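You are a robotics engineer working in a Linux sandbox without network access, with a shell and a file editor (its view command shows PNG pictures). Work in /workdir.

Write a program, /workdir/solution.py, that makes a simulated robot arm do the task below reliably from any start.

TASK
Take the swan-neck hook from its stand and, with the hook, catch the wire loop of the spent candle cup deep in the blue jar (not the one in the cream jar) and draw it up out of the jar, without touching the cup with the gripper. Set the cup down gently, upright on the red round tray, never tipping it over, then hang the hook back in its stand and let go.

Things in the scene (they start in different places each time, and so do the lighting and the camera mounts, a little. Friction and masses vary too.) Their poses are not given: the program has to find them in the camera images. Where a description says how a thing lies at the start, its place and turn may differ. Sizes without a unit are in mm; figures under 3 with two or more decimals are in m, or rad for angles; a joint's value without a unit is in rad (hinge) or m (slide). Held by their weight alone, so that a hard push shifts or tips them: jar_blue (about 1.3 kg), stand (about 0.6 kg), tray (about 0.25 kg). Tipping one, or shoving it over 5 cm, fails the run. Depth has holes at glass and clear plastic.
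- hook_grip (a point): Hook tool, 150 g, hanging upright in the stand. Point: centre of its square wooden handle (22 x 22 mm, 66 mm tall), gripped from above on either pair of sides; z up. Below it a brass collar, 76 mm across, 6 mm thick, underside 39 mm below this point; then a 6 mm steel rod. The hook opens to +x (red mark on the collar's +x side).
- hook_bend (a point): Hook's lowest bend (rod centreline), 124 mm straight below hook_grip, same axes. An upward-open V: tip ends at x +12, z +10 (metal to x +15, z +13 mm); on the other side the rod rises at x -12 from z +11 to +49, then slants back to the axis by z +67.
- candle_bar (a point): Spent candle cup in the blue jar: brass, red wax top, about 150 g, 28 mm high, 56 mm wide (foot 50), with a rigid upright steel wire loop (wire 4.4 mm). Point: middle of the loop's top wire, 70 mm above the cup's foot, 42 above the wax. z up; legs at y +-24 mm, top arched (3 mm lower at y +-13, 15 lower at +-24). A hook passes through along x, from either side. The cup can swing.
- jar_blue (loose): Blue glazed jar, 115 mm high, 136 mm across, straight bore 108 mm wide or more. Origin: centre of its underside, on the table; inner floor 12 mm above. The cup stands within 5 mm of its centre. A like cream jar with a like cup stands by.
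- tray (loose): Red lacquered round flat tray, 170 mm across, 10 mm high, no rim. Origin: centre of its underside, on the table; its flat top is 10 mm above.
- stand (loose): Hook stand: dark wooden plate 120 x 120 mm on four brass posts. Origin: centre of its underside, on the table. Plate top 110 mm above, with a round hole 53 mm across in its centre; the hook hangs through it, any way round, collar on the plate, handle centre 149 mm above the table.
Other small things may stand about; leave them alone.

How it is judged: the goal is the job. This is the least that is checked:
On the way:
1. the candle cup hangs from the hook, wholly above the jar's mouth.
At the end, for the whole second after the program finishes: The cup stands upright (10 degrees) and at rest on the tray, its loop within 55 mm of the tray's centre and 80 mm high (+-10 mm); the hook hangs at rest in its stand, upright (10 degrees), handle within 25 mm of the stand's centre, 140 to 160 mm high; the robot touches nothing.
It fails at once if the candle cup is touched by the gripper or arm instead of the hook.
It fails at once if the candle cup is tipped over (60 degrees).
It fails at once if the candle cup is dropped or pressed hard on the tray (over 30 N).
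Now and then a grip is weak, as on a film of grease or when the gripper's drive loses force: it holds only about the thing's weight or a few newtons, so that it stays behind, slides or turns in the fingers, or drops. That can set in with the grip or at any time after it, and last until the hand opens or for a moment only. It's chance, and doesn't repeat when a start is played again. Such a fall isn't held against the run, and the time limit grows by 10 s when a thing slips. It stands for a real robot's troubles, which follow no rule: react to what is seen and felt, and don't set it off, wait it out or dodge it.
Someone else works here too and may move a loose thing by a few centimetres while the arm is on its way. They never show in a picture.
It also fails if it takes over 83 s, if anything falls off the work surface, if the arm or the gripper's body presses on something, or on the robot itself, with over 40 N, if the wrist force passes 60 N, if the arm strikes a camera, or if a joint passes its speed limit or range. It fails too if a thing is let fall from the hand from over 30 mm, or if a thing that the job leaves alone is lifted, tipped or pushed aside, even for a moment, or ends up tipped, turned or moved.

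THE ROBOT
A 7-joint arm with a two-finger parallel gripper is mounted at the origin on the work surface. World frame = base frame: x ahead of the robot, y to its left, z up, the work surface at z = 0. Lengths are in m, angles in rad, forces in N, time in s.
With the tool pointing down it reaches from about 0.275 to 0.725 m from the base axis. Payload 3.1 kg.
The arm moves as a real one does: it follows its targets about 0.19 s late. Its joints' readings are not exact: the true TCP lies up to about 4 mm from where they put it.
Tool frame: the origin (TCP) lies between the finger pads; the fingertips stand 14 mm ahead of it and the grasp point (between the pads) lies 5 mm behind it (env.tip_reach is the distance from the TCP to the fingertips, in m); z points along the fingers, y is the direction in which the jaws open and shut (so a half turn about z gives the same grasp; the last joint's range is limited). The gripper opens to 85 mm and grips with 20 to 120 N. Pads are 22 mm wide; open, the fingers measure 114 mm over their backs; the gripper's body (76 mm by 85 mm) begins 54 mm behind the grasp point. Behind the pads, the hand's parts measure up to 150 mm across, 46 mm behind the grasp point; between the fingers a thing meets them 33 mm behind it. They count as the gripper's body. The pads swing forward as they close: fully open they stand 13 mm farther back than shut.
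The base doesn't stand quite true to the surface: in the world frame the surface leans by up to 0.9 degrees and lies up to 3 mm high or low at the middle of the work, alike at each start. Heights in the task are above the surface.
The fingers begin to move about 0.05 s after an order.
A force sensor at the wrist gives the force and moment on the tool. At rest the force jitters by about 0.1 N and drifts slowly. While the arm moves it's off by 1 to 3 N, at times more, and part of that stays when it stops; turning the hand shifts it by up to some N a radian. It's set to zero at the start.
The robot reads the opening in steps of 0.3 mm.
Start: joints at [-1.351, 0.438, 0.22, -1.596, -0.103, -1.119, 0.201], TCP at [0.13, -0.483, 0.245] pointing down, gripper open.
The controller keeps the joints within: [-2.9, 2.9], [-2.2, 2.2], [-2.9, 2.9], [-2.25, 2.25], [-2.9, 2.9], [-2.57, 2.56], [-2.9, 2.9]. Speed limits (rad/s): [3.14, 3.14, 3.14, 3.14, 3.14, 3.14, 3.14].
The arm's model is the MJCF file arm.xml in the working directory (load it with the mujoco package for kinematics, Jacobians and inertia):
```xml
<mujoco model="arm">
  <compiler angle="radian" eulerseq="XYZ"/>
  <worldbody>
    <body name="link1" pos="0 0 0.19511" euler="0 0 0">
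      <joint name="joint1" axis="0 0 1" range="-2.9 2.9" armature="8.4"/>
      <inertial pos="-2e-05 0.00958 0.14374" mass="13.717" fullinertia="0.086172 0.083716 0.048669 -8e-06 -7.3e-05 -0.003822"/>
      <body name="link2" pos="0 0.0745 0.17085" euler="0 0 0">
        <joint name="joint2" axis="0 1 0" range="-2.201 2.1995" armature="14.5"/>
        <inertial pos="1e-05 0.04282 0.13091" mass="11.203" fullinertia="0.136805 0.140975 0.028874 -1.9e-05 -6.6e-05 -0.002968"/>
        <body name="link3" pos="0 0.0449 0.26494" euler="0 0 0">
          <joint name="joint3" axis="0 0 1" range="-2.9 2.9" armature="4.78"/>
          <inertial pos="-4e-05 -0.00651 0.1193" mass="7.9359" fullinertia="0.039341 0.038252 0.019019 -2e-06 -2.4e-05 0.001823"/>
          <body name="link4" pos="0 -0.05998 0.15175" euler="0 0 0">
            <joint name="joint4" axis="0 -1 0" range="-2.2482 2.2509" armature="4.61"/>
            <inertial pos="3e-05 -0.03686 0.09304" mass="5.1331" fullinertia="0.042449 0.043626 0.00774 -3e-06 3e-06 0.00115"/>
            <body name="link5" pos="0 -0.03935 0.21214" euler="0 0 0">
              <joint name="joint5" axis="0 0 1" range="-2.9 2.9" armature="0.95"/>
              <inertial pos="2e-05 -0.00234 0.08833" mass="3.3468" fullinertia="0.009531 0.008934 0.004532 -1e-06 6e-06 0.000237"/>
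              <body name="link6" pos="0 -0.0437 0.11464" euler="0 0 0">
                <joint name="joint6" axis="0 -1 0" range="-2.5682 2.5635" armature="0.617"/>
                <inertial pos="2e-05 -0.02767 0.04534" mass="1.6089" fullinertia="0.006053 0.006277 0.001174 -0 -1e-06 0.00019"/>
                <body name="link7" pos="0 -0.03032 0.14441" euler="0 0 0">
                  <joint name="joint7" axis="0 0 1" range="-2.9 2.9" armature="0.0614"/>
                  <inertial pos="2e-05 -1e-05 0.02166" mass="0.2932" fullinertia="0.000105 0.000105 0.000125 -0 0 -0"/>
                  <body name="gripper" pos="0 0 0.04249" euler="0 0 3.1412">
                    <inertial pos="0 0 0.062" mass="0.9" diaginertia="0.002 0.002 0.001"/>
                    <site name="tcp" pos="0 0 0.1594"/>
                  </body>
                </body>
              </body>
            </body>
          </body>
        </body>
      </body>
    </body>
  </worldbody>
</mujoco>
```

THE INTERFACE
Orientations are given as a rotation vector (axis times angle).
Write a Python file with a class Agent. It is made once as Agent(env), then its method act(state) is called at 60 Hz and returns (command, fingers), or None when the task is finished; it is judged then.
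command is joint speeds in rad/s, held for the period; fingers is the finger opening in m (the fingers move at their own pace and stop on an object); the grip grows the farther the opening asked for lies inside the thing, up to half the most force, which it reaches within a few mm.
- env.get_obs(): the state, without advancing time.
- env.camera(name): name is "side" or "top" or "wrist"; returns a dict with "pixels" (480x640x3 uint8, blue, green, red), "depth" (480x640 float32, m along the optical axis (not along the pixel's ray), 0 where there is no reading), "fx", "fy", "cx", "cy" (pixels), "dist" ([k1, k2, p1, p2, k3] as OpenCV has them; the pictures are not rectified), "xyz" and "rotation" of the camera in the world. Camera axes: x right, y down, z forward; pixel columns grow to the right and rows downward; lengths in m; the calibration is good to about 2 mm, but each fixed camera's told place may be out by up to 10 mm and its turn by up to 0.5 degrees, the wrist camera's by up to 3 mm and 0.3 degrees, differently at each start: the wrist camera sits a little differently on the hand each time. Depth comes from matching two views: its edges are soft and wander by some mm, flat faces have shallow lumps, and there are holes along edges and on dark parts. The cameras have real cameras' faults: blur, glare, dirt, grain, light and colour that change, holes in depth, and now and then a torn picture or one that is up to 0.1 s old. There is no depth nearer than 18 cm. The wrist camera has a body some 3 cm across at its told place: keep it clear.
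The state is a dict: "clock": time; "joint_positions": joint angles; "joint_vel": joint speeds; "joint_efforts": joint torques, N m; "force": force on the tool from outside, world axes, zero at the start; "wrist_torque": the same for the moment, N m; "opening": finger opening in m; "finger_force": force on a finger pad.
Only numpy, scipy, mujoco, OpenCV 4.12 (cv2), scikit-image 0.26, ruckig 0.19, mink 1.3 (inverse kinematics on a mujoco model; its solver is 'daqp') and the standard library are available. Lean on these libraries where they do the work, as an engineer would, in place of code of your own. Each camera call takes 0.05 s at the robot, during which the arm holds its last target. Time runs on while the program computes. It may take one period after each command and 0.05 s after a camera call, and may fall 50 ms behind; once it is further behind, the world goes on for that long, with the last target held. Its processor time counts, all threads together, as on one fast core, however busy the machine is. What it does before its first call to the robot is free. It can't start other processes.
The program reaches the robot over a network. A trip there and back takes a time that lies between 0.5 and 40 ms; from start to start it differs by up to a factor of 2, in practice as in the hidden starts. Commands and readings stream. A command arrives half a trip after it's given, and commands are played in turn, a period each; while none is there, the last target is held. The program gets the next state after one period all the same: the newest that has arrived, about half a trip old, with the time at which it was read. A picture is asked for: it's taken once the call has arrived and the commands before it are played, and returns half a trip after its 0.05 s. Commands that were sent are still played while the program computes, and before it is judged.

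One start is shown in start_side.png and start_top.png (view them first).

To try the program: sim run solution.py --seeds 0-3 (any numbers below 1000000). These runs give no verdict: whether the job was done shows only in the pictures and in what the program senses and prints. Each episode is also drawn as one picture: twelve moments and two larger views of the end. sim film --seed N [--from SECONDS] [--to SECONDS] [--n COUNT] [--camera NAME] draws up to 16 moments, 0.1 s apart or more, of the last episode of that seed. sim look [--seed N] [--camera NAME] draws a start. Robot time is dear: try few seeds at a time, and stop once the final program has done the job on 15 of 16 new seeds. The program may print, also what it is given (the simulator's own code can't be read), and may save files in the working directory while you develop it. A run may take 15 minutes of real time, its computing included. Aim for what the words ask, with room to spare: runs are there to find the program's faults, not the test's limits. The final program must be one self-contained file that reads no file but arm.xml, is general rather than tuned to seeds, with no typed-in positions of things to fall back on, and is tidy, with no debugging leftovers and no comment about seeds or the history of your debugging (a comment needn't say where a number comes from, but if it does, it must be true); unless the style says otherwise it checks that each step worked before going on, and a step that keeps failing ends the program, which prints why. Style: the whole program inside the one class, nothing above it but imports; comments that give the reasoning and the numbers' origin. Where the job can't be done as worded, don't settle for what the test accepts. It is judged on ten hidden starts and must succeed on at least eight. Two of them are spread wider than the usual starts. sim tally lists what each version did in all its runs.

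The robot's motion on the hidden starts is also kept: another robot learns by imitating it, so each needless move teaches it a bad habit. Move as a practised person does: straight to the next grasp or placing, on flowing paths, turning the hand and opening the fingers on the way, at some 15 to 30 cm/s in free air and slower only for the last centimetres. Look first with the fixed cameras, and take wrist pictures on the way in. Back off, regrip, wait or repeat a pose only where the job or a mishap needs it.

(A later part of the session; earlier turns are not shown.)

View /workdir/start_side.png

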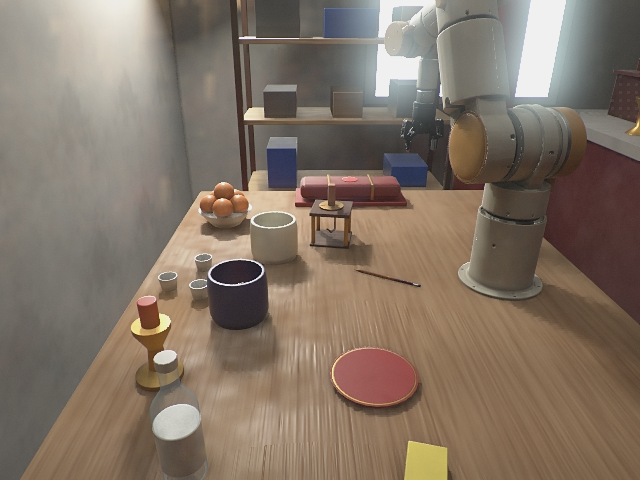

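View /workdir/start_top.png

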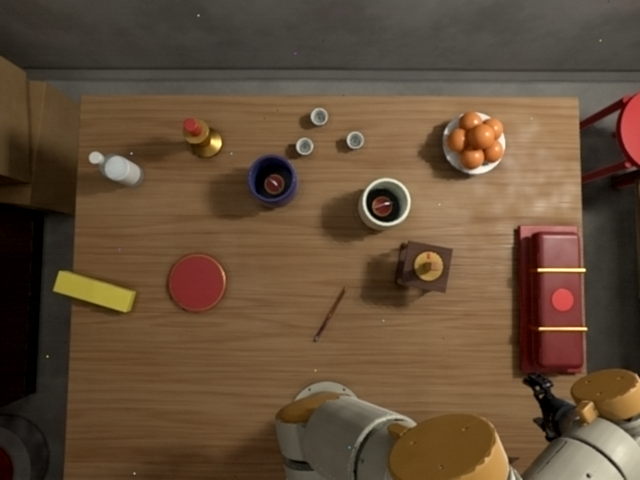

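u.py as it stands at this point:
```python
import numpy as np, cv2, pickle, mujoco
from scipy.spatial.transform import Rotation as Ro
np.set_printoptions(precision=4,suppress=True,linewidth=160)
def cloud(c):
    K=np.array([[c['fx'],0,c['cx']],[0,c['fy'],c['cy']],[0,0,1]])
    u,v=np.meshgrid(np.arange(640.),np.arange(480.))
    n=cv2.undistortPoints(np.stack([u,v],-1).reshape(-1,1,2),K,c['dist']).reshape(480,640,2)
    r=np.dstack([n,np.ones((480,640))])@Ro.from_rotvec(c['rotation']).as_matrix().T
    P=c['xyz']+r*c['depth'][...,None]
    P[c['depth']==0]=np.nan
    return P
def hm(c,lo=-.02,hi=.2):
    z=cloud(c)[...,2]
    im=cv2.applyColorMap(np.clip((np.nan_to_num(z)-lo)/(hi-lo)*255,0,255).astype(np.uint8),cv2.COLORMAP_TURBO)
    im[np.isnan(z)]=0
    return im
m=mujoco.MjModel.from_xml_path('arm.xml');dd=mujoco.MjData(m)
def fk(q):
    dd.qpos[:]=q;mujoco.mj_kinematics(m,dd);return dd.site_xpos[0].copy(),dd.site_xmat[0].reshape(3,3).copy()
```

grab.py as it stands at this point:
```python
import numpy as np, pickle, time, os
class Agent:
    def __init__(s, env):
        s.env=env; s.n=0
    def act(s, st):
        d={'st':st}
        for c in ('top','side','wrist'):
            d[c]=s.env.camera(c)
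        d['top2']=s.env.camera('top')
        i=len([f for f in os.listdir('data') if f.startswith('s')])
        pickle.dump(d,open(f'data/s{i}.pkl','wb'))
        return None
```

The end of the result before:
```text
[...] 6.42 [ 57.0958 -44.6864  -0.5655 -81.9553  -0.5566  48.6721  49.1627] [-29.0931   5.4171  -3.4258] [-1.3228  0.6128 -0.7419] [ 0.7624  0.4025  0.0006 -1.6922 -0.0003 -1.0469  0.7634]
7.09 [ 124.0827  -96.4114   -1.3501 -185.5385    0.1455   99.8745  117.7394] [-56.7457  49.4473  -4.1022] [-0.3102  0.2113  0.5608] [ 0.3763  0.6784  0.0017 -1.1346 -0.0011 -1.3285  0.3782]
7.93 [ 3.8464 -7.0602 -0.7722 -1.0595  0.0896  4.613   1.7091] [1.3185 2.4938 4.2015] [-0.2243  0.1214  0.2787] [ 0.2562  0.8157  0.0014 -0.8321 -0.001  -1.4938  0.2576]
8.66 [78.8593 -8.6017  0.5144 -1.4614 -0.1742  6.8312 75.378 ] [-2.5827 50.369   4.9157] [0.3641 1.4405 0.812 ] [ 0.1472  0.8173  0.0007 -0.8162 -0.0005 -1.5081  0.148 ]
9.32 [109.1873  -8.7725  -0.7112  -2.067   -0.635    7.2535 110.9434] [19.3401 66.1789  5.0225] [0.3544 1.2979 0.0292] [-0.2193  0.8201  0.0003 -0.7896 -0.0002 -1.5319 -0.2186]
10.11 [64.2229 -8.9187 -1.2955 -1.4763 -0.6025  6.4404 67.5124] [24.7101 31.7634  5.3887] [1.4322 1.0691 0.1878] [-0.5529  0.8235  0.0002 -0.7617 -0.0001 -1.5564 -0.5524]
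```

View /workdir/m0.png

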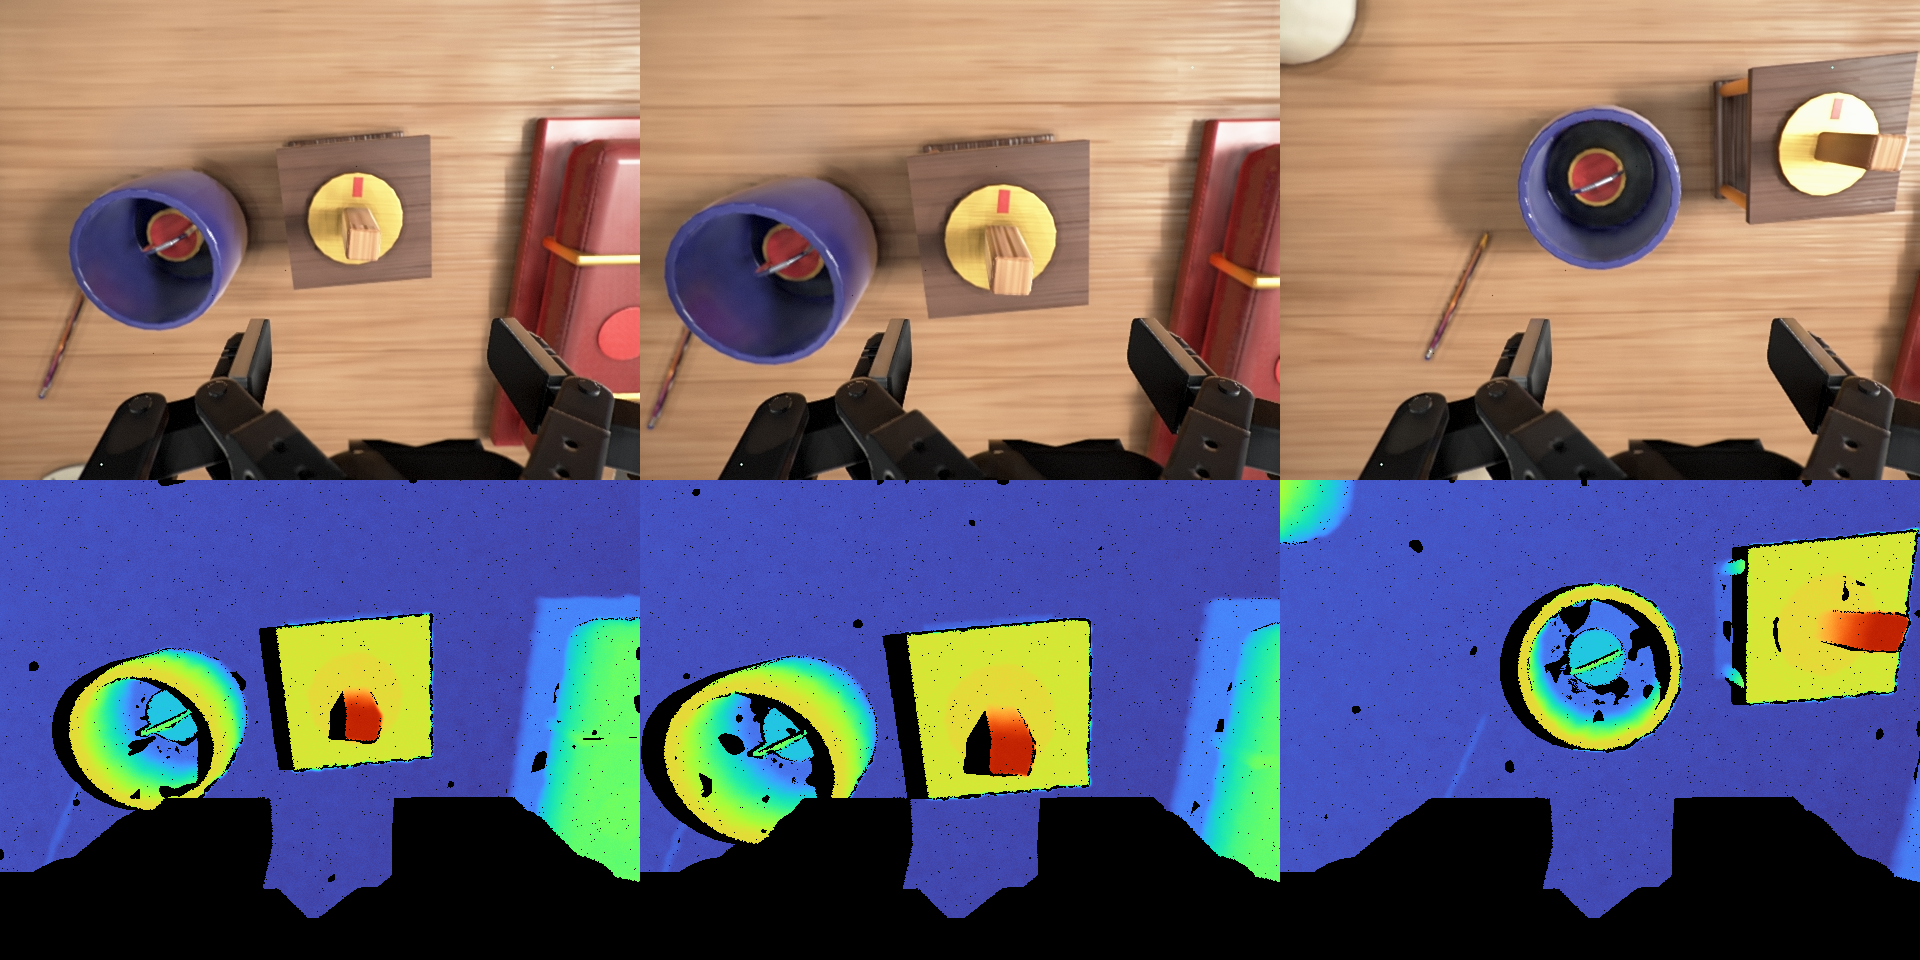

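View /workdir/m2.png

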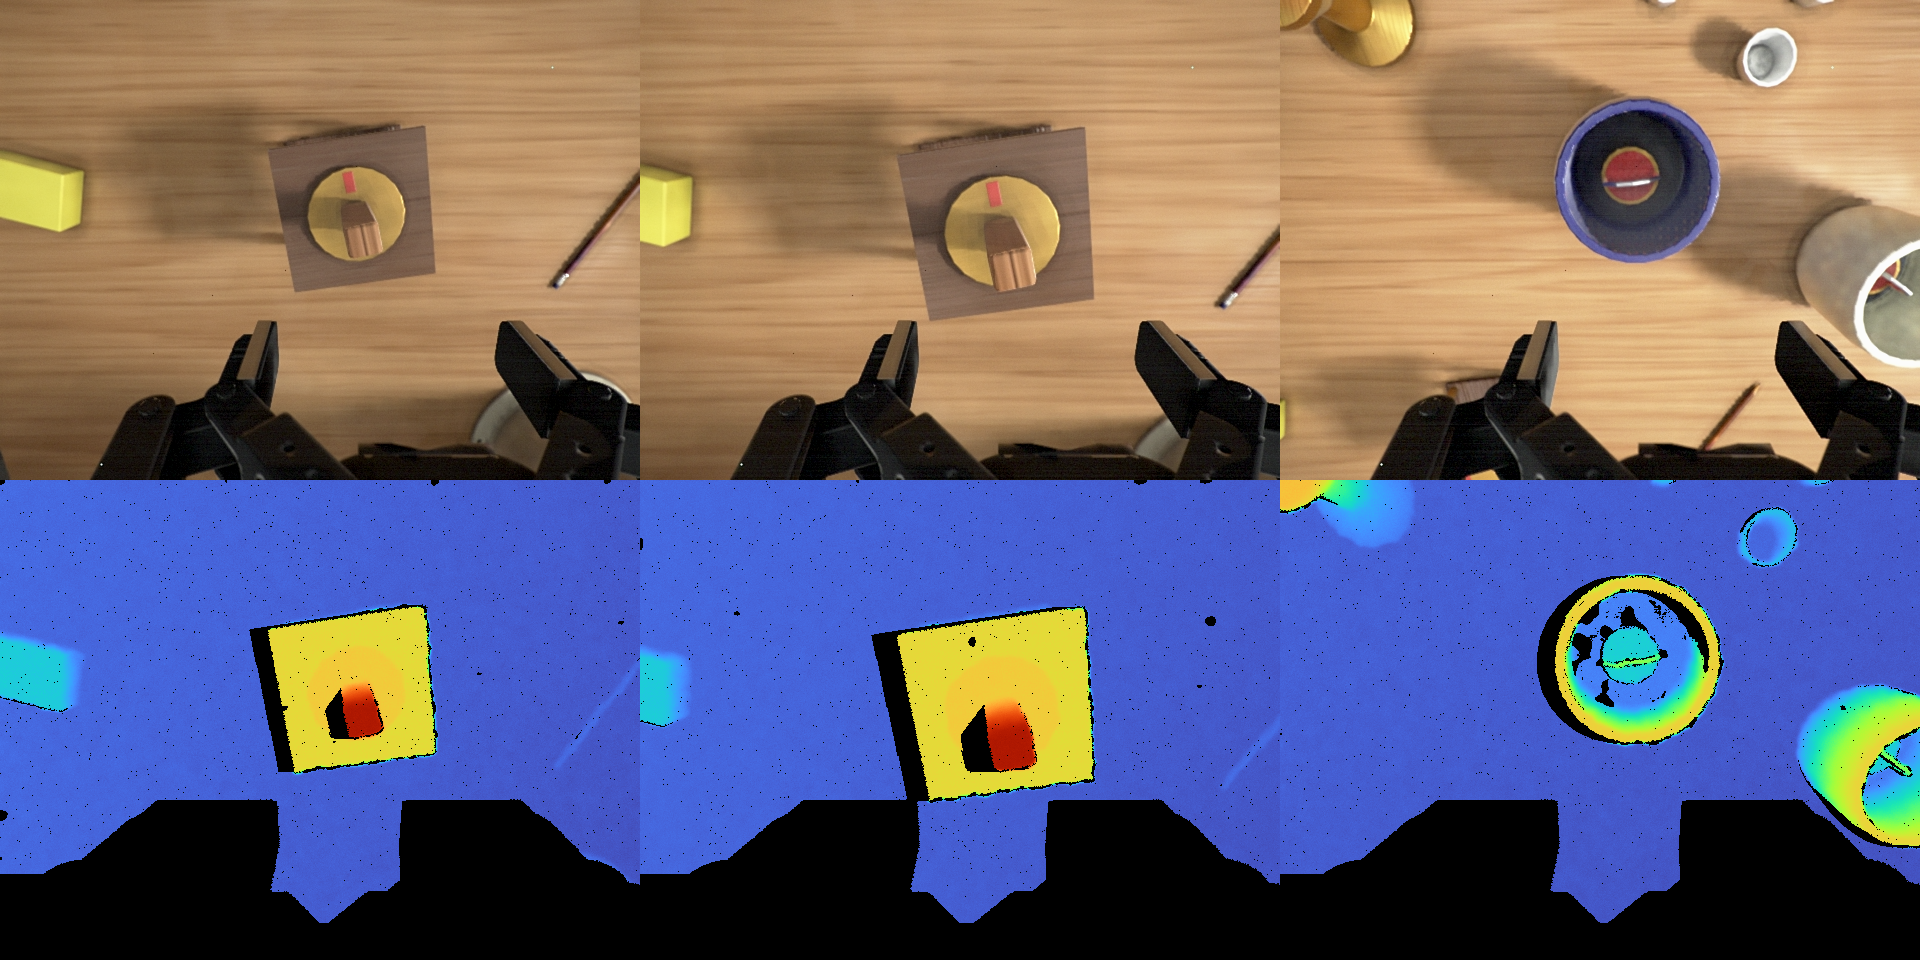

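```bash
cd /workdir; cat > t3.py <<'E'
from u import *
import glob
q0=np.array([-1.351, 0.438, 0.22, -1.596, -0.103, -1.119, 0.201])
log,pics=pickle.load(open(sorted(glob.glob('data/h*'))[0],'rb'))
off=q0-log[0][0]['joint_positions']
for i in list(range(0,30,2))+list(range(95,200,3)):
    l=log[i];print(round(l[0]['clock'],3),(fk(l[0]['joint_positions'])[0]-fk(l[1]+off)[0])*1e3,fk(l[1]+off)[0],(l[0]['joint_positions']-l[1]-off)*1e3)
E
python t3.py
```

View /workdir/pics/film_15_9.png

```text
0.0 [-0.3544  3.8331 -5.3794] [ 0.1304 -0.4827  0.2452] [ -3.463   15.808    5.8207   9.5446   1.2097 -20.5615  -0.2085]
0.158 [-0.5416  3.8774 -5.4195] [ 0.1305 -0.4828  0.2453] [ -9.9677  13.261   14.3413   5.5664  -2.2729 -19.8183   3.543 ]
0.192 [-1.163   4.1023 -5.7781] [ 0.131  -0.483   0.2457] [-16.7966  10.5888  22.3933   0.2784  -5.7251 -17.9292   8.1662]
0.225 [-2.1135  4.5487 -6.5276] [ 0.132  -0.4836  0.2464] [-24.0606   7.3721  30.1123  -7.1843  -8.8849 -13.8342  14.1992]
0.258 [-3.8544  4.7547 -7.3835] [ 0.1338 -0.4846  0.2472] [-31.6154   2.9834  36.1154 -17.1144 -11.8549  -5.9902  22.1274]
0.292 [-7.0497  5.1147 -7.8368] [ 0.1366 -0.4858  0.2481] [-39.273   -2.8904  39.4908 -28.5005 -14.6662   2.6662  30.7392]
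0.325 [-11.3259   5.8752  -7.9755] [ 0.1403 -0.487   0.249 ] [-47.0178  -9.5266  40.7996 -40.2105 -16.5958  10.3466  40.4902]
0.358 [-16.268    7.4912  -8.381 ] [ 0.1449 -0.4879  0.2498] [-54.7776 -15.8179  40.7039 -52.1089 -16.9404  16.2064  51.7669]
0.392 [-21.0944   8.3443  -8.73  ] [ 0.1504 -0.4886  0.2507] [-62.812  -21.0874  40.043  -61.9526 -16.2907  21.9906  63.8466]
0.425 [-25.5014   7.2128  -7.9222] [ 0.1568 -0.489   0.2516] [-71.1569 -26.4166  39.1763 -68.0194 -15.6204  28.107   75.8067]
0.458 [-29.8468   4.7298  -5.9184] [ 0.1641 -0.4889  0.2525] [-79.3864 -31.9689  37.8876 -70.6904 -15.4717  32.8539  86.5771]
0.492 [-34.194    2.0326  -4.0072] [ 0.1723 -0.4885  0.2533] [-87.5625 -35.9867  36.7945 -71.2092 -15.6079  35.1781  95.4014]
0.525 [-38.6795  -0.1815  -3.2172] [ 0.1811 -0.4877  0.2542] [-95.7489 -37.8432  35.8124 -71.8093 -15.5536  36.4547 101.6942]
0.558 [-43.1355  -2.0934  -3.1852] [ 0.1904 -0.4866  0.2551] [-103.6753  -38.446    34.7612  -72.7745  -15.2037   37.4609  105.3769]
0.592 [-47.2215  -3.9449  -3.3364] [ 0.2    -0.4851  0.2559] [-110.6992  -38.6803   33.5799  -73.7432  -14.7866   38.3376  107.1792]
1.842 [-21.6522 -10.9688  -4.4754] [ 0.4789 -0.359   0.2851] [-41.2288 -31.1292   9.1139 -68.9814  -4.7609  40.1453  60.6694]
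1.958 [-9.2849 -3.7428 -2.8726] [ 0.4805 -0.3586  0.286 ] [-18.0358 -17.737    6.9453 -39.98    -3.3286  24.9611  30.0506]
2.008 [-5.5492 -1.9319 -2.2731] [ 0.4808 -0.3585  0.2863] [-12.2358 -13.0782   7.3932 -29.4956  -3.5388  19.1096  21.8898]
2.058 [-3.3491 -1.0443 -1.6235] [ 0.4808 -0.3585  0.2863] [ -8.6747  -9.4379   7.369  -20.8844  -3.9237  13.4833  15.4795]
2.108 [-2.2919 -0.7783 -1.1066] [ 0.4808 -0.3585  0.2863] [ -6.7455  -6.9184   6.9406 -14.8477  -4.2374   9.1583  11.0083]
2.158 [-1.6906 -0.7148 -0.6891] [ 0.4808 -0.3585  0.2863] [ -5.6341  -5.2963   6.4498 -10.731   -4.2836   6.2003   7.9849]
2.208 [-1.3233 -0.6923 -0.3577] [ 0.4808 -0.3585  0.2863] [-4.9582 -4.3058  6.0161 -7.9852 -4.1457  4.218   5.9929]
2.258 [-1.0752 -0.6625 -0.1273] [ 0.4808 -0.3585  0.2863] [-4.4967 -3.6692  5.6871 -6.1631 -3.9738  2.9059  4.6718]
2.308 [-0.9007 -0.6025  0.0168] [ 0.4808 -0.3585  0.2863] [-4.0975 -3.2179  5.3784 -4.9364 -3.7723  2.0114  3.7906]
2.358 [-0.7304 -0.5116  0.1059] [ 0.4808 -0.3585  0.2863] [-3.695  -2.8707  5.1075 -4.0605 -3.5701  1.4224  3.2117]
2.408 [-0.5947 -0.4306  0.1465] [ 0.4808 -0.3585  0.2863] [-3.3332 -2.5578  4.8337 -3.4011 -3.3745  1.0106  2.8174]
2.458 [-0.464  -0.3173  0.1688] [ 0.4808 -0.3585  0.2863] [-2.9555 -2.3063  4.5765 -2.9023 -3.1616  0.6989  2.4988]
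2.575 [-0.2531 -0.1423  0.4153] [ 0.4808 -0.3585  0.286 ] [-1.7205 -1.5622  2.8823 -1.0749 -2.022  -0.4596  1.6747]
2.625 [-0.1906 -0.0902  1.496 ] [ 0.4808 -0.3585  0.285 ] [-1.6667 -2.0682  3.0623  1.3819 -2.1282 -3.4034  1.6766]
2.675 [-0.173  -0.0344  3.9894] [ 0.4809 -0.3586  0.2824] [ -1.6183  -3.3027   3.2172   6.8784  -2.2153 -10.1431   1.6506]
2.725 [-0.3048  0.1148  8.2496] [ 0.4809 -0.3586  0.278 ] [ -1.5331  -5.5092   3.2757  16.0822  -2.1823 -21.9689   1.6287]
2.775 [-0.4769  0.2282 13.8957] [ 0.481  -0.3586  0.272 ] [ -1.4338  -8.3507   3.2199  28.4199  -2.1332 -37.8132   1.541 ]
2.825 [-0.0314 -0.0931 20.0536] [ 0.481  -0.3587  0.265 ] [ -1.3329 -11.6618   3.0623  41.4685  -2.0955 -52.7322   1.4684]
2.875 [ 1.0225 -0.8727 24.9053] [ 0.4811 -0.3587  0.2577] [ -1.2139 -15.0506   2.7826  50.2605  -2.1881 -60.8961   1.4034]
2.925 [ 1.0981 -0.8771 26.9526] [ 0.4812 -0.3588  0.2508] [ -1.1289 -17.1595   2.6537  52.9024  -2.053  -65.4352   1.3606]
2.975 [ 0.5493 -0.3062 26.4107] [ 0.4813 -0.3588  0.2447] [ -1.0505 -17.7011   2.6828  50.5212  -1.6976 -66.0398   1.3036]
3.025 [ 0.0239  0.1862 23.8092] [ 0.4813 -0.3588  0.2402] [ -0.9872 -16.6266   2.6826  44.5994  -1.4651 -61.4305   1.2499]
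3.075 [-0.3003  0.5036 19.5633] [ 0.4813 -0.3588  0.2376] [ -0.9205 -13.9674   2.6442  36.337   -1.3309 -52.2584   1.2331]
3.125 [-0.4402  0.5948 14.5549] [ 0.4813 -0.3588  0.2365] [ -0.8979 -10.4459   2.4929  27.151   -1.2336 -40.4235   1.2164]
3.175 [-0.4701  0.6036  9.7172] [ 0.4814 -0.3588  0.2362] [ -0.8482  -6.9151   2.3314  18.4476  -1.1931 -28.5143   1.1792]
3.225 [-0.5194  0.6119  5.9261] [ 0.4814 -0.3588  0.2362] [ -0.7891  -4.1288   2.1432  11.6236  -1.1305 -19.0928   1.152 ]
3.275 [-0.4791  0.5184  3.5511] [ 0.4814 -0.3588  0.2362] [ -0.7214  -2.4537   1.9055   7.1555  -1.0979 -12.5634   1.122 ]
3.325 [-0.29    0.3135  2.3329] [ 0.4814 -0.3588  0.2362] [-0.6384 -1.7048  1.6668  4.5897 -1.1236 -8.2105  1.0802]
3.375 [-0.0507  0.091   1.7908] [ 0.4814 -0.3588  0.2362] [-0.5517 -1.4718  1.432   3.2045 -1.1162 -5.3783  1.0567]
3.425 [ 0.1294 -0.072   1.5223] [ 0.4814 -0.3588  0.2362] [-0.5002 -1.4405  1.2651  2.3404 -1.0875 -3.5306  1.016 ]
3.475 [ 0.2147 -0.1224  1.3181] [ 0.4814 -0.3588  0.2362] [-0.4222 -1.413   1.14    1.7024 -1.0293 -2.3904  0.9594]
3.525 [ 0.2157 -0.1089  1.0916] [ 0.4814 -0.3588  0.2362] [-0.381  -1.309   1.0574  1.1667 -0.9388 -1.6625  0.9316]
3.575 [ 0.1943 -0.0708  0.8821] [ 0.4814 -0.3588  0.2362] [-0.3348 -1.1625  1.012   0.7726 -0.8874 -1.2071  0.8928]
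3.625 [ 0.1641 -0.032   0.7039] [ 0.4814 -0.3588  0.2362] [-0.2981 -1.009   0.9466  0.4933 -0.7985 -0.9053  0.8496]
3.733 [ 0.1126 -0.1666  0.3516] [ 0.4813 -0.3587  0.2363] [-0.3203 -0.2945  0.5305  0.6356 -0.521  -0.5662  0.4656]
```

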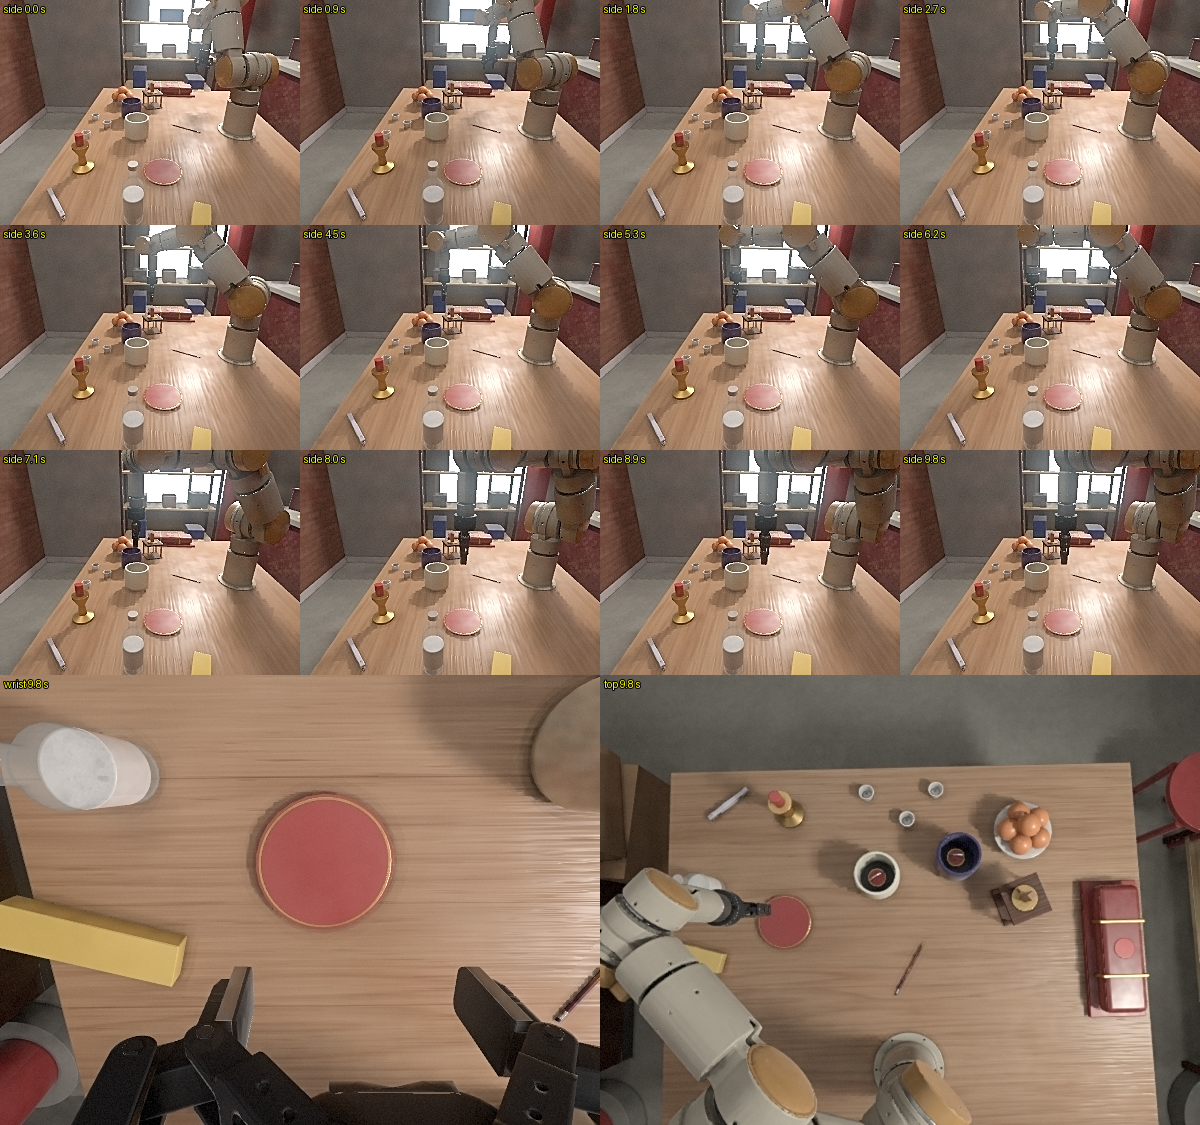

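```bash
cd /workdir; cat > per.py <<'E'
    # ------------------------------------------------------------------ pictures

    def picture(self, name):
        return self.prepare(name, self.env.camera(name))

    def prepare(self, name, cam):
        """Add the lens matrix, a world point per pixel and the table's plane to a picture."""
        cam['K'] = np.array([[cam['fx'], 0, cam['cx']], [0, cam['fy'], cam['cy']], [0, 0, 1]])
        cam['R'] = Rotation.from_rotvec(cam['rotation']).as_matrix()
        if name not in self.rays:
            x, y = cv2.initInverseRectificationMap(cam['K'], cam['dist'], None, np.eye(3), (640, 480), cv2.CV_32FC1)
            self.rays[name] = np.dstack([x, y, np.ones_like(x)])
        depth = np.where(cam['depth'] > 0, cam['depth'], np.float32('nan'))
        cam['points'] = cv2.transform(self.rays[name] * depth[..., None], np.c_[cam['R'], cam['xyz']])
        # Each picture has its own height error, so heights are taken from the table as it sees it.
        p = cam['points'][::8, ::8].reshape(-1, 3)
        p = p[np.abs(p[:, 2]) < 0.03]
        design, keep = np.c_[p[:, :2], np.ones(len(p))], np.abs(p[:, 2] - np.median(p[:, 2])) < 0.01
        for _ in range(3):
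            cam['plane'] = np.linalg.lstsq(design[keep], p[keep, 2], rcond=None)[0]
            miss = np.abs(p[:, 2] - design @ cam['plane'])
            keep = miss < 3 * np.median(miss[keep])
        return cam

    @staticmethod
    def on_table(cam, xy):
        return np.array([xy[0], xy[1], cam['plane'] @ [xy[0], xy[1], 1]])

    @staticmethod
    def project(cam, points):
        """Pixel positions of world points; cv2.projectPoints is too slow for whole grids."""
        p = (points - cam['xyz']) @ cam['R']
        x, y = p[..., 0] / p[..., 2], p[..., 1] / p[..., 2]
        k1, k2, p1, p2, k3 = cam['dist']
        r2 = np.minimum(x * x + y * y, 1.5)
        bulge = 1 + r2 * (k1 + r2 * (k2 + r2 * k3))
        u = x * bulge + 2 * p1 * x * y + p2 * (r2 + 2 * x * x)
        v = y * bulge + 2 * p2 * x * y + p1 * (r2 + 2 * y * y)
        return np.stack([cam['fx'] * u + cam['cx'], cam['fy'] * v + cam['cy']], -1).astype(np.float32)

    @staticmethod
    def grid(half, cell):
        n = round(half / cell)
        return np.mgrid[-n:n + 1, -n:n + 1] * cell

    def level(self, cam, centre, half, cell, height):
        """The picture redrawn to scale on a level `height` above the table.

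        Gives each cell's xy, its colour, and how far above the level the thing seen there lies
        (NaN without depth). A flat part at that height shows in its true shape and place.
        """
        xy = np.dstack(self.grid(half, cell)) + centre[:2]
        z = xy @ cam['plane'][:2] + cam['plane'][2] + height
        pixels = self.project(cam, np.dstack([xy, z]))
        colour = cv2.remap(cam['pixels'], pixels, None, cv2.INTER_LINEAR).astype(np.float32)
        seen = cv2.remap(cam['points'], pixels, None, cv2.INTER_NEAREST, borderValue=(np.nan,) * 3)
        return xy, colour, seen[..., 2] - z

    @staticmethod
    def match(evidence, inside, outside):
        """Per cell, the mean evidence under the mask `inside` less that under `outside`."""
        kernel = inside / inside.sum() - outside / outside.sum()
        return cv2.filter2D(evidence.astype(np.float32), -1, kernel.astype(np.float32), borderType=cv2.BORDER_CONSTANT)

    def match_ring(self, evidence, cell, inner, outer, band):
        r = np.hypot(*self.grid(outer + band, cell))
        inside = (r >= inner) & (r <= outer)
        return self.match(evidence, inside, ~inside & (r <= outer + band) & (r >= inner - band))

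    @staticmethod
    def peak(score, xy):
        """Place and height of the best score; the middle of its top where that is flat."""
        best = np.unravel_index(score.argmax(), score.shape)
        top = (score >= score[best] - 0.03 * abs(score[best])) & (np.linalg.norm(xy - xy[best], axis=2) < 0.01)
        return xy[top].mean(0), float(score[best])

    @staticmethod
    def redness(colour):
        """High for red, low for wood and brass alike, whose green lies between red and blue."""
        b, g, r = np.moveaxis(colour, -1, 0)
        return (r - 2 * g + b) / (r + g + b + 30)

    # ------------------------------------------------------------------ finding things

    def find_stand(self, cam, near, half, cell):
        """The plate: a square of depth at its height, with lower things all round it."""
        xy, _, above = self.level(cam, near, half, cell, self.PLATE)
        evidence = 1.0 * (np.abs(above) < 0.011) - 1.0 * (above < -0.02)
        x, y = self.grid(0.1, cell)

        def fit(turn):
            c, s = np.cos(turn), np.sin(turn)
            edge = np.maximum(np.abs(c * x + s * y), np.abs(c * y - s * x))
            inside = (edge <= 0.06) & (np.hypot(x, y) > 0.04)
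            return *self.peak(self.match(evidence, inside, (edge > 0.06) & (edge < 0.075)), xy), turn

        turn = max((fit(t) for t in np.radians(range(0, 90, 15))), key=lambda f: f[1])[2]
        place, score, _ = max((fit(turn + t) for t in np.radians([-6, -3, 0, 3, 6])), key=lambda f: f[1])
        return dict(at=self.on_table(cam, place), score=score)

    def find_hook_in_stand(self, cam, near, half, cell):
        """The bright collar on the dark plate gives the place, its red mark the turn."""
        stand = self.find_stand(cam, near, half, 2 * cell)
        xy, colour, above = self.level(cam, stand['at'], 0.07, 0.001, self.PLATE + 0.006)
        bright = colour[..., 1] + colour[..., 2] - colour[..., 0]
        r = np.hypot(*self.grid(0.07, 0.001))
        dark, light = np.median(bright[(r > 0.048) & (r < 0.058)]), np.median(bright[(r > 0.02) & (r < 0.03)])
        evidence = np.clip(2 * (bright - dark) / max(light - dark, 10) - 1, -1, 1) * ~(above > 0.012)
        r = np.hypot(*self.grid(0.046, 0.001))
        place, score = self.peak(self.match(evidence, (r > 0.03) & (r <= 0.038), (r > 0.038) & (r <= 0.046)), xy)
        yaw, contrast = self.find_mark(cam, np.r_[place, self.on_table(cam, place)[2] + self.PLATE + 0.006], np.eye(3))
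        return dict(at=self.on_table(cam, place), yaw=yaw, score=score, contrast=contrast, stand=stand)

    def find_mark(self, cam, centre, axes):
        """Angle of the red mark on a collar top, and how much it stands out from its two sides."""
        angle = np.radians(np.arange(360))
        spokes = np.c_[np.cos(angle), np.sin(angle), 0 * angle] @ axes.T
        points = centre + np.linspace(0.022, 0.033, 8)[:, None, None] * spokes
        colour = cv2.remap(cam['pixels'], self.project(cam, points), None, cv2.INTER_LINEAR).astype(np.float32)
        red = gaussian_filter1d(self.redness(colour).mean(0), 3, mode='wrap')
        ridge = gaussian_filter1d(red - np.maximum(np.roll(red, 16), np.roll(red, -16)), 2, mode='wrap')
        return self.wrap(angle[ridge.argmax()]), float(ridge.max())

    def find_jar(self, cam, near, half, cell):
        """A ring of depth at the rim's height that is also blue."""
        xy, colour, above = self.level(cam, near, half, cell, self.RIM - 0.005)
        blue = (colour[..., 0] - colour[..., 2]) / (colour.sum(2) + 30)
        blue = np.clip((blue - 0.02) / 0.06, 0, 1)
        rim = 1.0 * (np.abs(above) < 0.02) - 1.0 * (above < -0.04)
        score = self.match_ring(rim, cell, 0.055, 0.068, 0.02) * np.clip(2 * self.match_ring(blue, cell, 0.055, 0.068, 0.02) + 0.3, 0, 1)
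        place, score = self.peak(score, xy)
        return dict(at=self.on_table(cam, place), score=score)

    def find_tray(self, cam, near, half, cell):
        """A disc at table height that is redder than what lies round it."""
        xy, colour, above = self.level(cam, near, half, cell, self.TRAY)
        flat = np.abs(above) < 0.022
        red = self.redness(colour)
        red = np.clip((red - np.median(red[flat])) / 0.06 - 1, -1, 1) * flat
        place, score = self.peak(self.match_ring(red, cell, 0, 0.082, 0.025), xy)
        return dict(at=self.on_table(cam, place), score=score)

    def find_cup(self, cam, near, foot):
        """The cup standing `foot` above the table: its warm disc, and the loop that rises from it."""
        xy, colour, above = self.level(cam, near, 0.05, 0.001, foot + self.WAX)
        warm = (colour[..., 2] - colour[..., 0]) / (colour.sum(2) + 60)
        evidence = np.clip(warm / 0.06 - 1, -1, 1)
        place, score = self.peak(self.match_ring(evidence, 0.001, 0, 0.028, 0.008), xy)
        at = self.on_table(cam, place) + [0, 0, foot]
        p = cam['points'][cam['depth'] > 0] - at
        wire = p[(np.hypot(p[:, 0], p[:, 1]) < 0.03) & (np.abs(p[:, 2] - 0.064) < 0.012)]
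        wax = p[(np.hypot(p[:, 0], p[:, 1]) < 0.02) & (np.abs(p[:, 2] - self.WAX) < 0.008)]
        yaw=None
        if len(wire)>10:
            w,v=np.linalg.eigh(np.cov(wire[:,:2].T)); yaw=(np.degrees(np.arctan(v[1,0]/v[0,0])),np.sqrt(w)*1e3,len(wire),wire.mean(0)*1e3)
        angle = np.radians(np.arange(-90, 90, 2))
        along = np.linspace(-0.02, 0.02, 15)
        arch = self.BAR - 0.015 * np.abs(along / 0.024) ** 2.6
        pts = at + np.dstack([-np.outer(along, np.sin(angle)), np.outer(along, np.cos(angle)), np.outer(arch, np.ones_like(angle))])
        steel = cv2.remap(cam['pixels'], self.project(cam, pts), None, cv2.INTER_LINEAR)[..., 0].mean(0)
        return dict(at=at, score=score, yaw=yaw, y2=np.degrees(angle[gaussian_filter1d(steel,3,mode='wrap').argmax()]), wax=np.median(wax[:,2]) if len(wax) else 0)

    @staticmethod
    def wrap(angle):
        return (angle + np.pi) % (2 * np.pi) - np.pi
E
cat > t4.py <<'E'
from u import *
import glob,time
from scipy.spatial.transform import Rotation
from scipy.ndimage import gaussian_filter1d
cv2.setNumThreads(1)
exec('class A:\n    PLATE=.11;RIM=.115;TRAY=.01;WAX=.028;BAR=.07\n    rays={}\n'+open('per.py').read())
a=A()
def top(c):
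    t=time.time();c=a.prepare('top',c);m=np.array([.45,0,0])
    h=a.find_hook_in_stand(c,m,.62,.002);j=a.find_jar(c,m,.62,.004);tr=a.find_tray(c,m,.62,.004);cu=a.find_cup(c,j['at'],.012)
    print(f"{time.time()-t:.3f}",h['at'],'y%.0f %.2f %.3f st %.2f'%(np.degrees(h['yaw']),h['score'],h['contrast'],h['stand']['score']),j['at'],'%.2f'%j['score'],tr['at'],'%.2f'%tr['score'],cu['at'],'%.2f'%cu['score'],cu['y2'])
    return h,j,tr
for i in range(12):
    d=pickle.load(open(f'data/s{i}.pkl','rb'));top(d['top'])
for f in sorted(glob.glob('data/h*')):
    log,pics=pickle.load(open(f,'rb'));h,j,tr=top(pics[0])
    for c in pics[1:]:
        t=time.time();a.prepare('wrist',c);t1=time.time()-t
        if 'stand' in c['tag']:r=a.find_hook_in_stand(c,h['at'],.15,.001)
        if 'jar' in c['tag']:r=a.find_jar(c,j['at'],.15,.002);r=(r,a.find_cup(c,r['at'],.012))
        if 'tray' in c['tag']:r=a.find_tray(c,tr['at'],.18,.003)
        print(c['tag'],'%.3f %.3f'%(t1,time.time()-t),str(r).replace('array','').replace('np.float64',''))
E
OMP_NUM_THREADS=1 OPENBLAS_NUM_THREADS=1 python t4.py
```

```text
0.304 [0.4284 0.3487 0.0066] y29 1.37 0.022 st 1.54 [0.69   0.     0.0026] 1.06 [ 0.366 -0.432 -0.001] 1.62 [ 0.6884 -0.0034  0.0146] 1.06 -44.0
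0.235 [ 0.4275 -0.3538  0.0066] y-90 1.27 0.014 st 1.54 [ 0.562  -0.156   0.0071] 0.97 [0.4947 0.3167 0.0086] 1.55 [ 0.5605 -0.1539  0.0191] 1.05 38.0
0.234 [ 0.4162 -0.3917 -0.0093] y-87 1.27 0.016 st 1.48 [ 0.598   0.176  -0.0045] 0.79 [ 0.544   0.394  -0.0023] 1.57 [0.5937 0.1741 0.0075] 0.99 -36.0
0.266 [ 0.5357 -0.3872 -0.0012] y-71 1.23 0.019 st 1.39 [0.606  0.096  0.0041] 0.72 [0.466  0.4091 0.0068] 1.49 [0.6    0.0968 0.0161] 0.91 76.0
0.263 [0.3603 0.459  0.0002] y56 1.29 0.032 st 1.52 [ 0.702  -0.076  -0.0089] 1.12 [ 0.406  -0.2811 -0.0116] 1.50 [ 0.7024 -0.0746  0.0031] 1.28 14.0
0.224 [ 0.46   -0.4063  0.0011] y-27 1.27 0.033 st 1.49 [ 0.5433 -0.2133  0.0016] 0.51 [0.5289 0.484  0.0028] 1.45 [ 0.5401 -0.2086  0.0136] 0.85 46.0
0.268 [ 0.4293 -0.257  -0.0033] y36 1.36 0.023 st 1.40 [ 0.434  -0.04   -0.0014] 0.91 [0.518  0.2949 0.0016] 1.59 [ 0.4386 -0.0408  0.0106] 1.04 -12.000000000000002
0.252 [ 0.4705 -0.335   0.0039] y-39 1.40 0.018 st 1.47 [ 0.56   -0.116   0.0059] 0.66 [0.498  0.226  0.0088] 1.49 [ 0.5536 -0.1164  0.0179] 0.88 50.0
0.267 [ 0.4181 -0.4635 -0.0034] y-90 1.27 0.033 st 1.54 [ 0.548  -0.044   0.0009] 0.41 [0.4796 0.4928 0.0048] 1.57 [ 0.5392 -0.0531  0.0127] 0.83 -76.0
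0.273 [ 0.5112 -0.3442 -0.0066] y45 1.31 0.020 st 1.53 [ 0.646 -0.16  -0.005] 0.87 [ 0.466   0.3829 -0.0011] 1.41 [ 0.6445 -0.1598  0.007 ] 0.92 26.0
0.243 [ 0.4797 -0.36   -0.0055] y-2 1.37 0.032 st 1.47 [ 0.442  -0.18   -0.0029] 0.55 [0.586  0.344  0.0046] 1.53 [ 0.4382 -0.1729  0.0093] 0.83 40.0
0.266 [0.3255 0.272  0.0032] y15 1.38 0.017 st 1.53 [0.6393 0.1093 0.0003] 0.76 [ 0.498  -0.3869 -0.0028] 1.70 [0.641  0.1103 0.0123] 0.91 0.0
0.279 [ 0.4797 -0.36   -0.0055] y-2 1.37 0.032 st 1.47 [ 0.442  -0.18   -0.0029] 0.55 [0.586  0.344  0.0046] 1.53 [ 0.4382 -0.1729  0.0093] 0.83 40.0
stand_mv 0.065 0.107 {'at': ([ 0.482 , -0.358 , -0.0026]), 'yaw': (-0.01745329251994221), 'score': 1.5602561235427856, 'contrast': 0.25797000527381897, 'stand': {'at': ([ 0.4844, -0.3593, -0.0026]), 'score': 1.4758782386779785}}
stand_mv 0.005 0.045 {'at': ([ 0.4822, -0.3585, -0.0027]), 'yaw': (-0.034906585039886195), 'score': 1.734136939048767, 'contrast': 0.3427996337413788, 'stand': {'at': ([ 0.4837, -0.36  , -0.0027]), 'score': 1.644344687461853}}
stand_mv 0.005 0.052 {'at': ([ 0.4814, -0.3589, -0.0028]), 'yaw': (-0.05235987755983018), 'score': 1.7337051630020142, 'contrast': 0.36157310009002686, 'stand': {'at': ([ 0.4829, -0.3604, -0.0028]), 'score': 1.675673484802246}}
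stand 0.006 0.042 {'at': ([ 0.4812, -0.3595, -0.0029]), 'yaw': (-0.034906585039886195), 'score': 1.655940294265747, 'contrast': 0.36183908581733704, 'stand': {'at': ([ 0.4827, -0.361 , -0.0029]), 'score': 1.669230341911316}}
stand2 0.005 0.046 {'at': ([ 0.481 , -0.3593, -0.0028]), 'yaw': (-0.034906585039886195), 'score': 1.5833531618118286, 'contrast': 0.3662456274032593, 'stand': {'at': ([ 0.483 , -0.3613, -0.0028]), 'score': 1.5876243114471436}}
jar_mv 0.006 0.035 ({'at': ([ 0.448 , -0.186 , -0.0018]), 'score': 0.978554904460907}, {'at': ([ 0.4459, -0.1791,  0.0103]), 'score': 1.5985002517700195, 'yaw': ((22.484265573161725), ([ 1.5689, 14.8708]), 255, ([ 2.1631, -4.0595, 62.6027])), 'y2': (22.0), 'wax': (0.028882444337158406)})
jar_mv 0.006 0.035 ({'at': ([ 0.449 , -0.185 , -0.0016]), 'score': 1.2580727338790894}, {'at': ([ 0.4465, -0.178 ,  0.0104]), 'score': 1.1401684284210205, 'yaw': ((22.25615280580587), ([ 1.5158, 13.3182]), 238, ([ 1.7766, -4.5709, 64.1107])), 'y2': (20.0), 'wax': (0.02903535174174414)})
jar_mv 0.004 0.031 ({'at': ([ 0.4473, -0.1827, -0.0013]), 'score': 1.4264782667160034}, {'at': ([ 0.4472, -0.179 ,  0.0107]), 'score': 1.1822140216827393, 'yaw': ((23.196909545713048), ([ 1.861 , 12.8301]), 264, ([ 0.0168,  0.1656, 64.7134])), 'y2': (22.0), 'wax': (0.02916435865953454)})
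jar 0.004 0.033 ({'at': ([ 0.447 , -0.181 , -0.0012]), 'score': 1.398825764656067}, {'at': ([ 0.4489, -0.1794,  0.0108]), 'score': 1.3857333660125732, 'yaw': ((21.914182866452357), ([ 1.5741, 13.9354]), 225, ([-0.6216, -0.5885, 63.177 ])), 'y2': (18.0), 'wax': (0.028894138450680572)})
tray_mv 0.004 0.009 {'at': ([0.5858, 0.346 , 0.0036]), 'score': 1.6436665058135986}
tray_mv 0.004 0.008 {'at': ([0.586 , 0.3458, 0.0034]), 'score': 1.6539441347122192}
tray_mv 0.006 0.010 {'at': ([0.586 , 0.3464, 0.0033]), 'score': 1.6602833271026611}
tray 0.005 0.009 {'at': ([0.586 , 0.3464, 0.0031]), 'score': 1.6620564460754395}
0.226 [ 0.5112 -0.3442 -0.0066] y45 1.31 0.020 st 1.53 [ 0.646 -0.16  -0.005] 0.87 [ 0.466   0.3829 -0.0011] 1.41 [ 0.6445 -0.1598  0.007 ] 0.92 26.0
stand_mv 0.004 0.043 {'at': ([ 0.5032, -0.3478,  0.0008]), 'yaw': (1.4835298641951802), 'score': 1.509705662727356, 'contrast': 0.008937167003750801, 'stand': {'at': ([ 0.5008, -0.351 ,  0.0008]), 'score': 1.4315894842147827}}
stand_mv 0.004 0.042 {'at': ([ 0.5038, -0.3485,  0.0009]), 'yaw': (0.6981317007977319), 'score': 1.5242468118667603, 'contrast': 0.1989433467388153, 'stand': {'at': ([ 0.5028, -0.351 ,  0.0009]), 'score': 1.6004365682601929}}
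stand_mv 0.004 0.040 {'at': ([ 0.5042, -0.3487,  0.0009]), 'yaw': (0.6981317007977319), 'score': 1.4907459020614624, 'contrast': 0.24920326471328735, 'stand': {'at': ([ 0.5032, -0.3507,  0.0009]), 'score': 1.6508522033691406}}
stand 0.004 0.043 {'at': ([ 0.5048, -0.3488,  0.0008]), 'yaw': (0.715584993317675), 'score': 1.4977614879608154, 'contrast': 0.23748590052127838, 'stand': {'at': ([ 0.5045, -0.3505,  0.0008]), 'score': 1.645103096961975}}
stand2 0.004 0.045 {'at': ([ 0.5045, -0.3486,  0.0006]), 'yaw': (0.6981317007977319), 'score': 1.3595166206359863, 'contrast': 0.23743438720703125, 'stand': {'at': ([ 0.504 , -0.3506,  0.0006]), 'score': 1.5055480003356934}}
jar_mv 0.004 0.030 ({'at': ([ 0.637 , -0.167 ,  0.0024]), 'score': 1.2450294494628906}, {'at': ([ 0.6418, -0.1652,  0.0144]), 'score': 1.6422977447509766, 'yaw': ((-2.6449481658100638), ([ 1.0546, 12.8158]), 299, ([-0.0113, -2.3165, 63.4768])), 'y2': (-4.0), 'wax': (0.0287022173907494)})
jar_mv 0.005 0.031 ({'at': ([ 0.6392, -0.1644,  0.0025]), 'score': 1.3177067041397095}, {'at': ([ 0.643 , -0.1646,  0.0146]), 'score': 1.632696509361267, 'yaw': ((-3.583066974790365), ([ 1.0846, 13.6933]), 254, ([-0.9732,  0.4232, 62.5631])), 'y2': (-6.000000000000001), 'wax': (0.028818135509615653)})
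jar_mv 0.004 0.026 ({'at': ([ 0.6393, -0.1627,  0.0027]), 'score': 1.3638485670089722}, {'at': ([ 0.6433, -0.1642,  0.0147]), 'score': 1.6253610849380493, 'yaw': ((-3.3616645545695643), ([ 1.342 , 13.5417]), 254, ([-0.5378,  2.6837, 62.5579])), 'y2': (-6.000000000000001), 'wax': (0.02878873443047524)})
jar 0.004 0.026 ({'at': ([ 0.6407, -0.1633,  0.0027]), 'score': 1.4221593141555786}, {'at': ([ 0.6433, -0.1641,  0.0147]), 'score': 1.64897882938385, 'yaw': ((-1.991054513935326), ([ 1.3414, 13.1088]), 219, ([-0.5008,  0.4101, 62.0832])), 'y2': (-6.000000000000001), 'wax': (0.028778438773843423)})
tray_mv 0.004 0.007 {'at': ([0.4608, 0.3744, 0.0064]), 'score': 1.5756523609161377}
tray_mv 0.003 0.007 {'at': ([0.4586, 0.3773, 0.0067]), 'score': 1.6419154405593872}
tray_mv 0.003 0.007 {'at': ([0.4587, 0.3799, 0.0069]), 'score': 1.6770195960998535}
tray 0.003 0.007 {'at': ([0.458 , 0.3791, 0.007 ]), 'score': 1.664925217628479}
0.203 [0.3255 0.272  0.0032] y15 1.38 0.017 st 1.53 [0.6393 0.1093 0.0003] 0.76 [ 0.498  -0.3869 -0.0028] 1.70 [0.641  0.1103 0.0123] 0.91 0.0
stand_mv 0.004 0.047 {'at': ([0.335 , 0.2745, 0.0037]), 'yaw': (0.24434609527920603), 'score': 1.3661876916885376, 'contrast': 0.31413498520851135, 'stand': {'at': ([0.3375, 0.274 , 0.0037]), 'score': 1.283556342124939}}
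stand_mv 0.005 0.044 {'at': ([0.3355, 0.275 , 0.0039]), 'yaw': (0.24434609527920603), 'score': 1.5227000713348389, 'contrast': 0.31907251477241516, 'stand': {'at': ([0.336 , 0.276 , 0.0039]), 'score': 1.4634673595428467}}
stand_mv 0.004 0.040 {'at': ([0.335, 0.275, 0.004]), 'yaw': (0.24434609527920603), 'score': 1.625603199005127, 'contrast': 0.2670729458332062, 'stand': {'at': ([0.3355, 0.2765, 0.004 ]), 'score': 1.6553305387496948}}
stand 0.004 0.038 {'at': ([0.3352, 0.2753, 0.0041]), 'yaw': (0.22689280275926293), 'score': 1.6469348669052124, 'contrast': 0.2916586697101593, 'stand': {'at': ([0.3348, 0.2767, 0.0041]), 'score': 1.6829277276992798}}
stand2 0.004 0.040 {'at': ([0.3345, 0.275 , 0.004 ]), 'yaw': (0.22689280275926293), 'score': 1.5812132358551025, 'contrast': 0.2697046995162964, 'stand': {'at': ([0.335, 0.276, 0.004]), 'score': 1.6067581176757812}}
jar_mv 0.004 0.026 ({'at': ([0.6573, 0.1133, 0.0035]), 'score': 0.7485228180885315}, {'at': ([0.6515, 0.1137, 0.0155]), 'score': 1.369413137435913, 'yaw': ((7.583545055676806), ([ 1.1902, 13.618 ]), 377, ([ 0.198 ,  2.9337, 63.5623])), 'y2': (8.0), 'wax': (0.02889671734644427)})
jar_mv 0.004 0.029 ({'at': ([0.654 , 0.1127, 0.0032]), 'score': 1.3954365253448486}, {'at': ([0.6517, 0.1129, 0.0152]), 'score': 1.4211246967315674, 'yaw': ((7.111330983187915), ([ 1.0867, 12.3238]), 254, ([-0.2521,  2.0035, 63.7331])), 'y2': (6.000000000000001), 'wax': (0.028935998532638802)})
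jar_mv 0.005 0.036 ({'at': ([0.654 , 0.112 , 0.0028]), 'score': 1.400567889213562}, {'at': ([0.6527, 0.112 , 0.0148]), 'score': 1.5497753620147705, 'yaw': ((7.805082749403413), ([ 1.339 , 13.4971]), 224, ([-1.3852,  0.6212, 62.6966])), 'y2': (4.0), 'wax': (0.02892832578713695)})
jar 0.005 0.034 ({'at': ([0.654 , 0.112 , 0.0027]), 'score': 1.3887040615081787}, {'at': ([0.6528, 0.1118, 0.0147]), 'score': 1.5882912874221802, 'yaw': ((8.255885766104567), ([ 1.4485, 13.9658]), 220, ([-1.5762, -0.8455, 62.2943])), 'y2': (0.0), 'wax': (0.02881355901504523)})
tray_mv 0.004 0.008 {'at': ([ 0.507 , -0.3864, -0.0008]), 'score': 1.4813860654830933}
tray_mv 0.004 0.007 {'at': ([ 0.505 , -0.3864, -0.0011]), 'score': 1.6923304796218872}
tray_mv 0.003 0.007 {'at': ([ 0.5031, -0.3886, -0.0015]), 'score': 1.7146061658859253}
tray 0.003 0.007 {'at': ([ 0.5031, -0.3894, -0.0017]), 'score': 1.7011851072311401}
```

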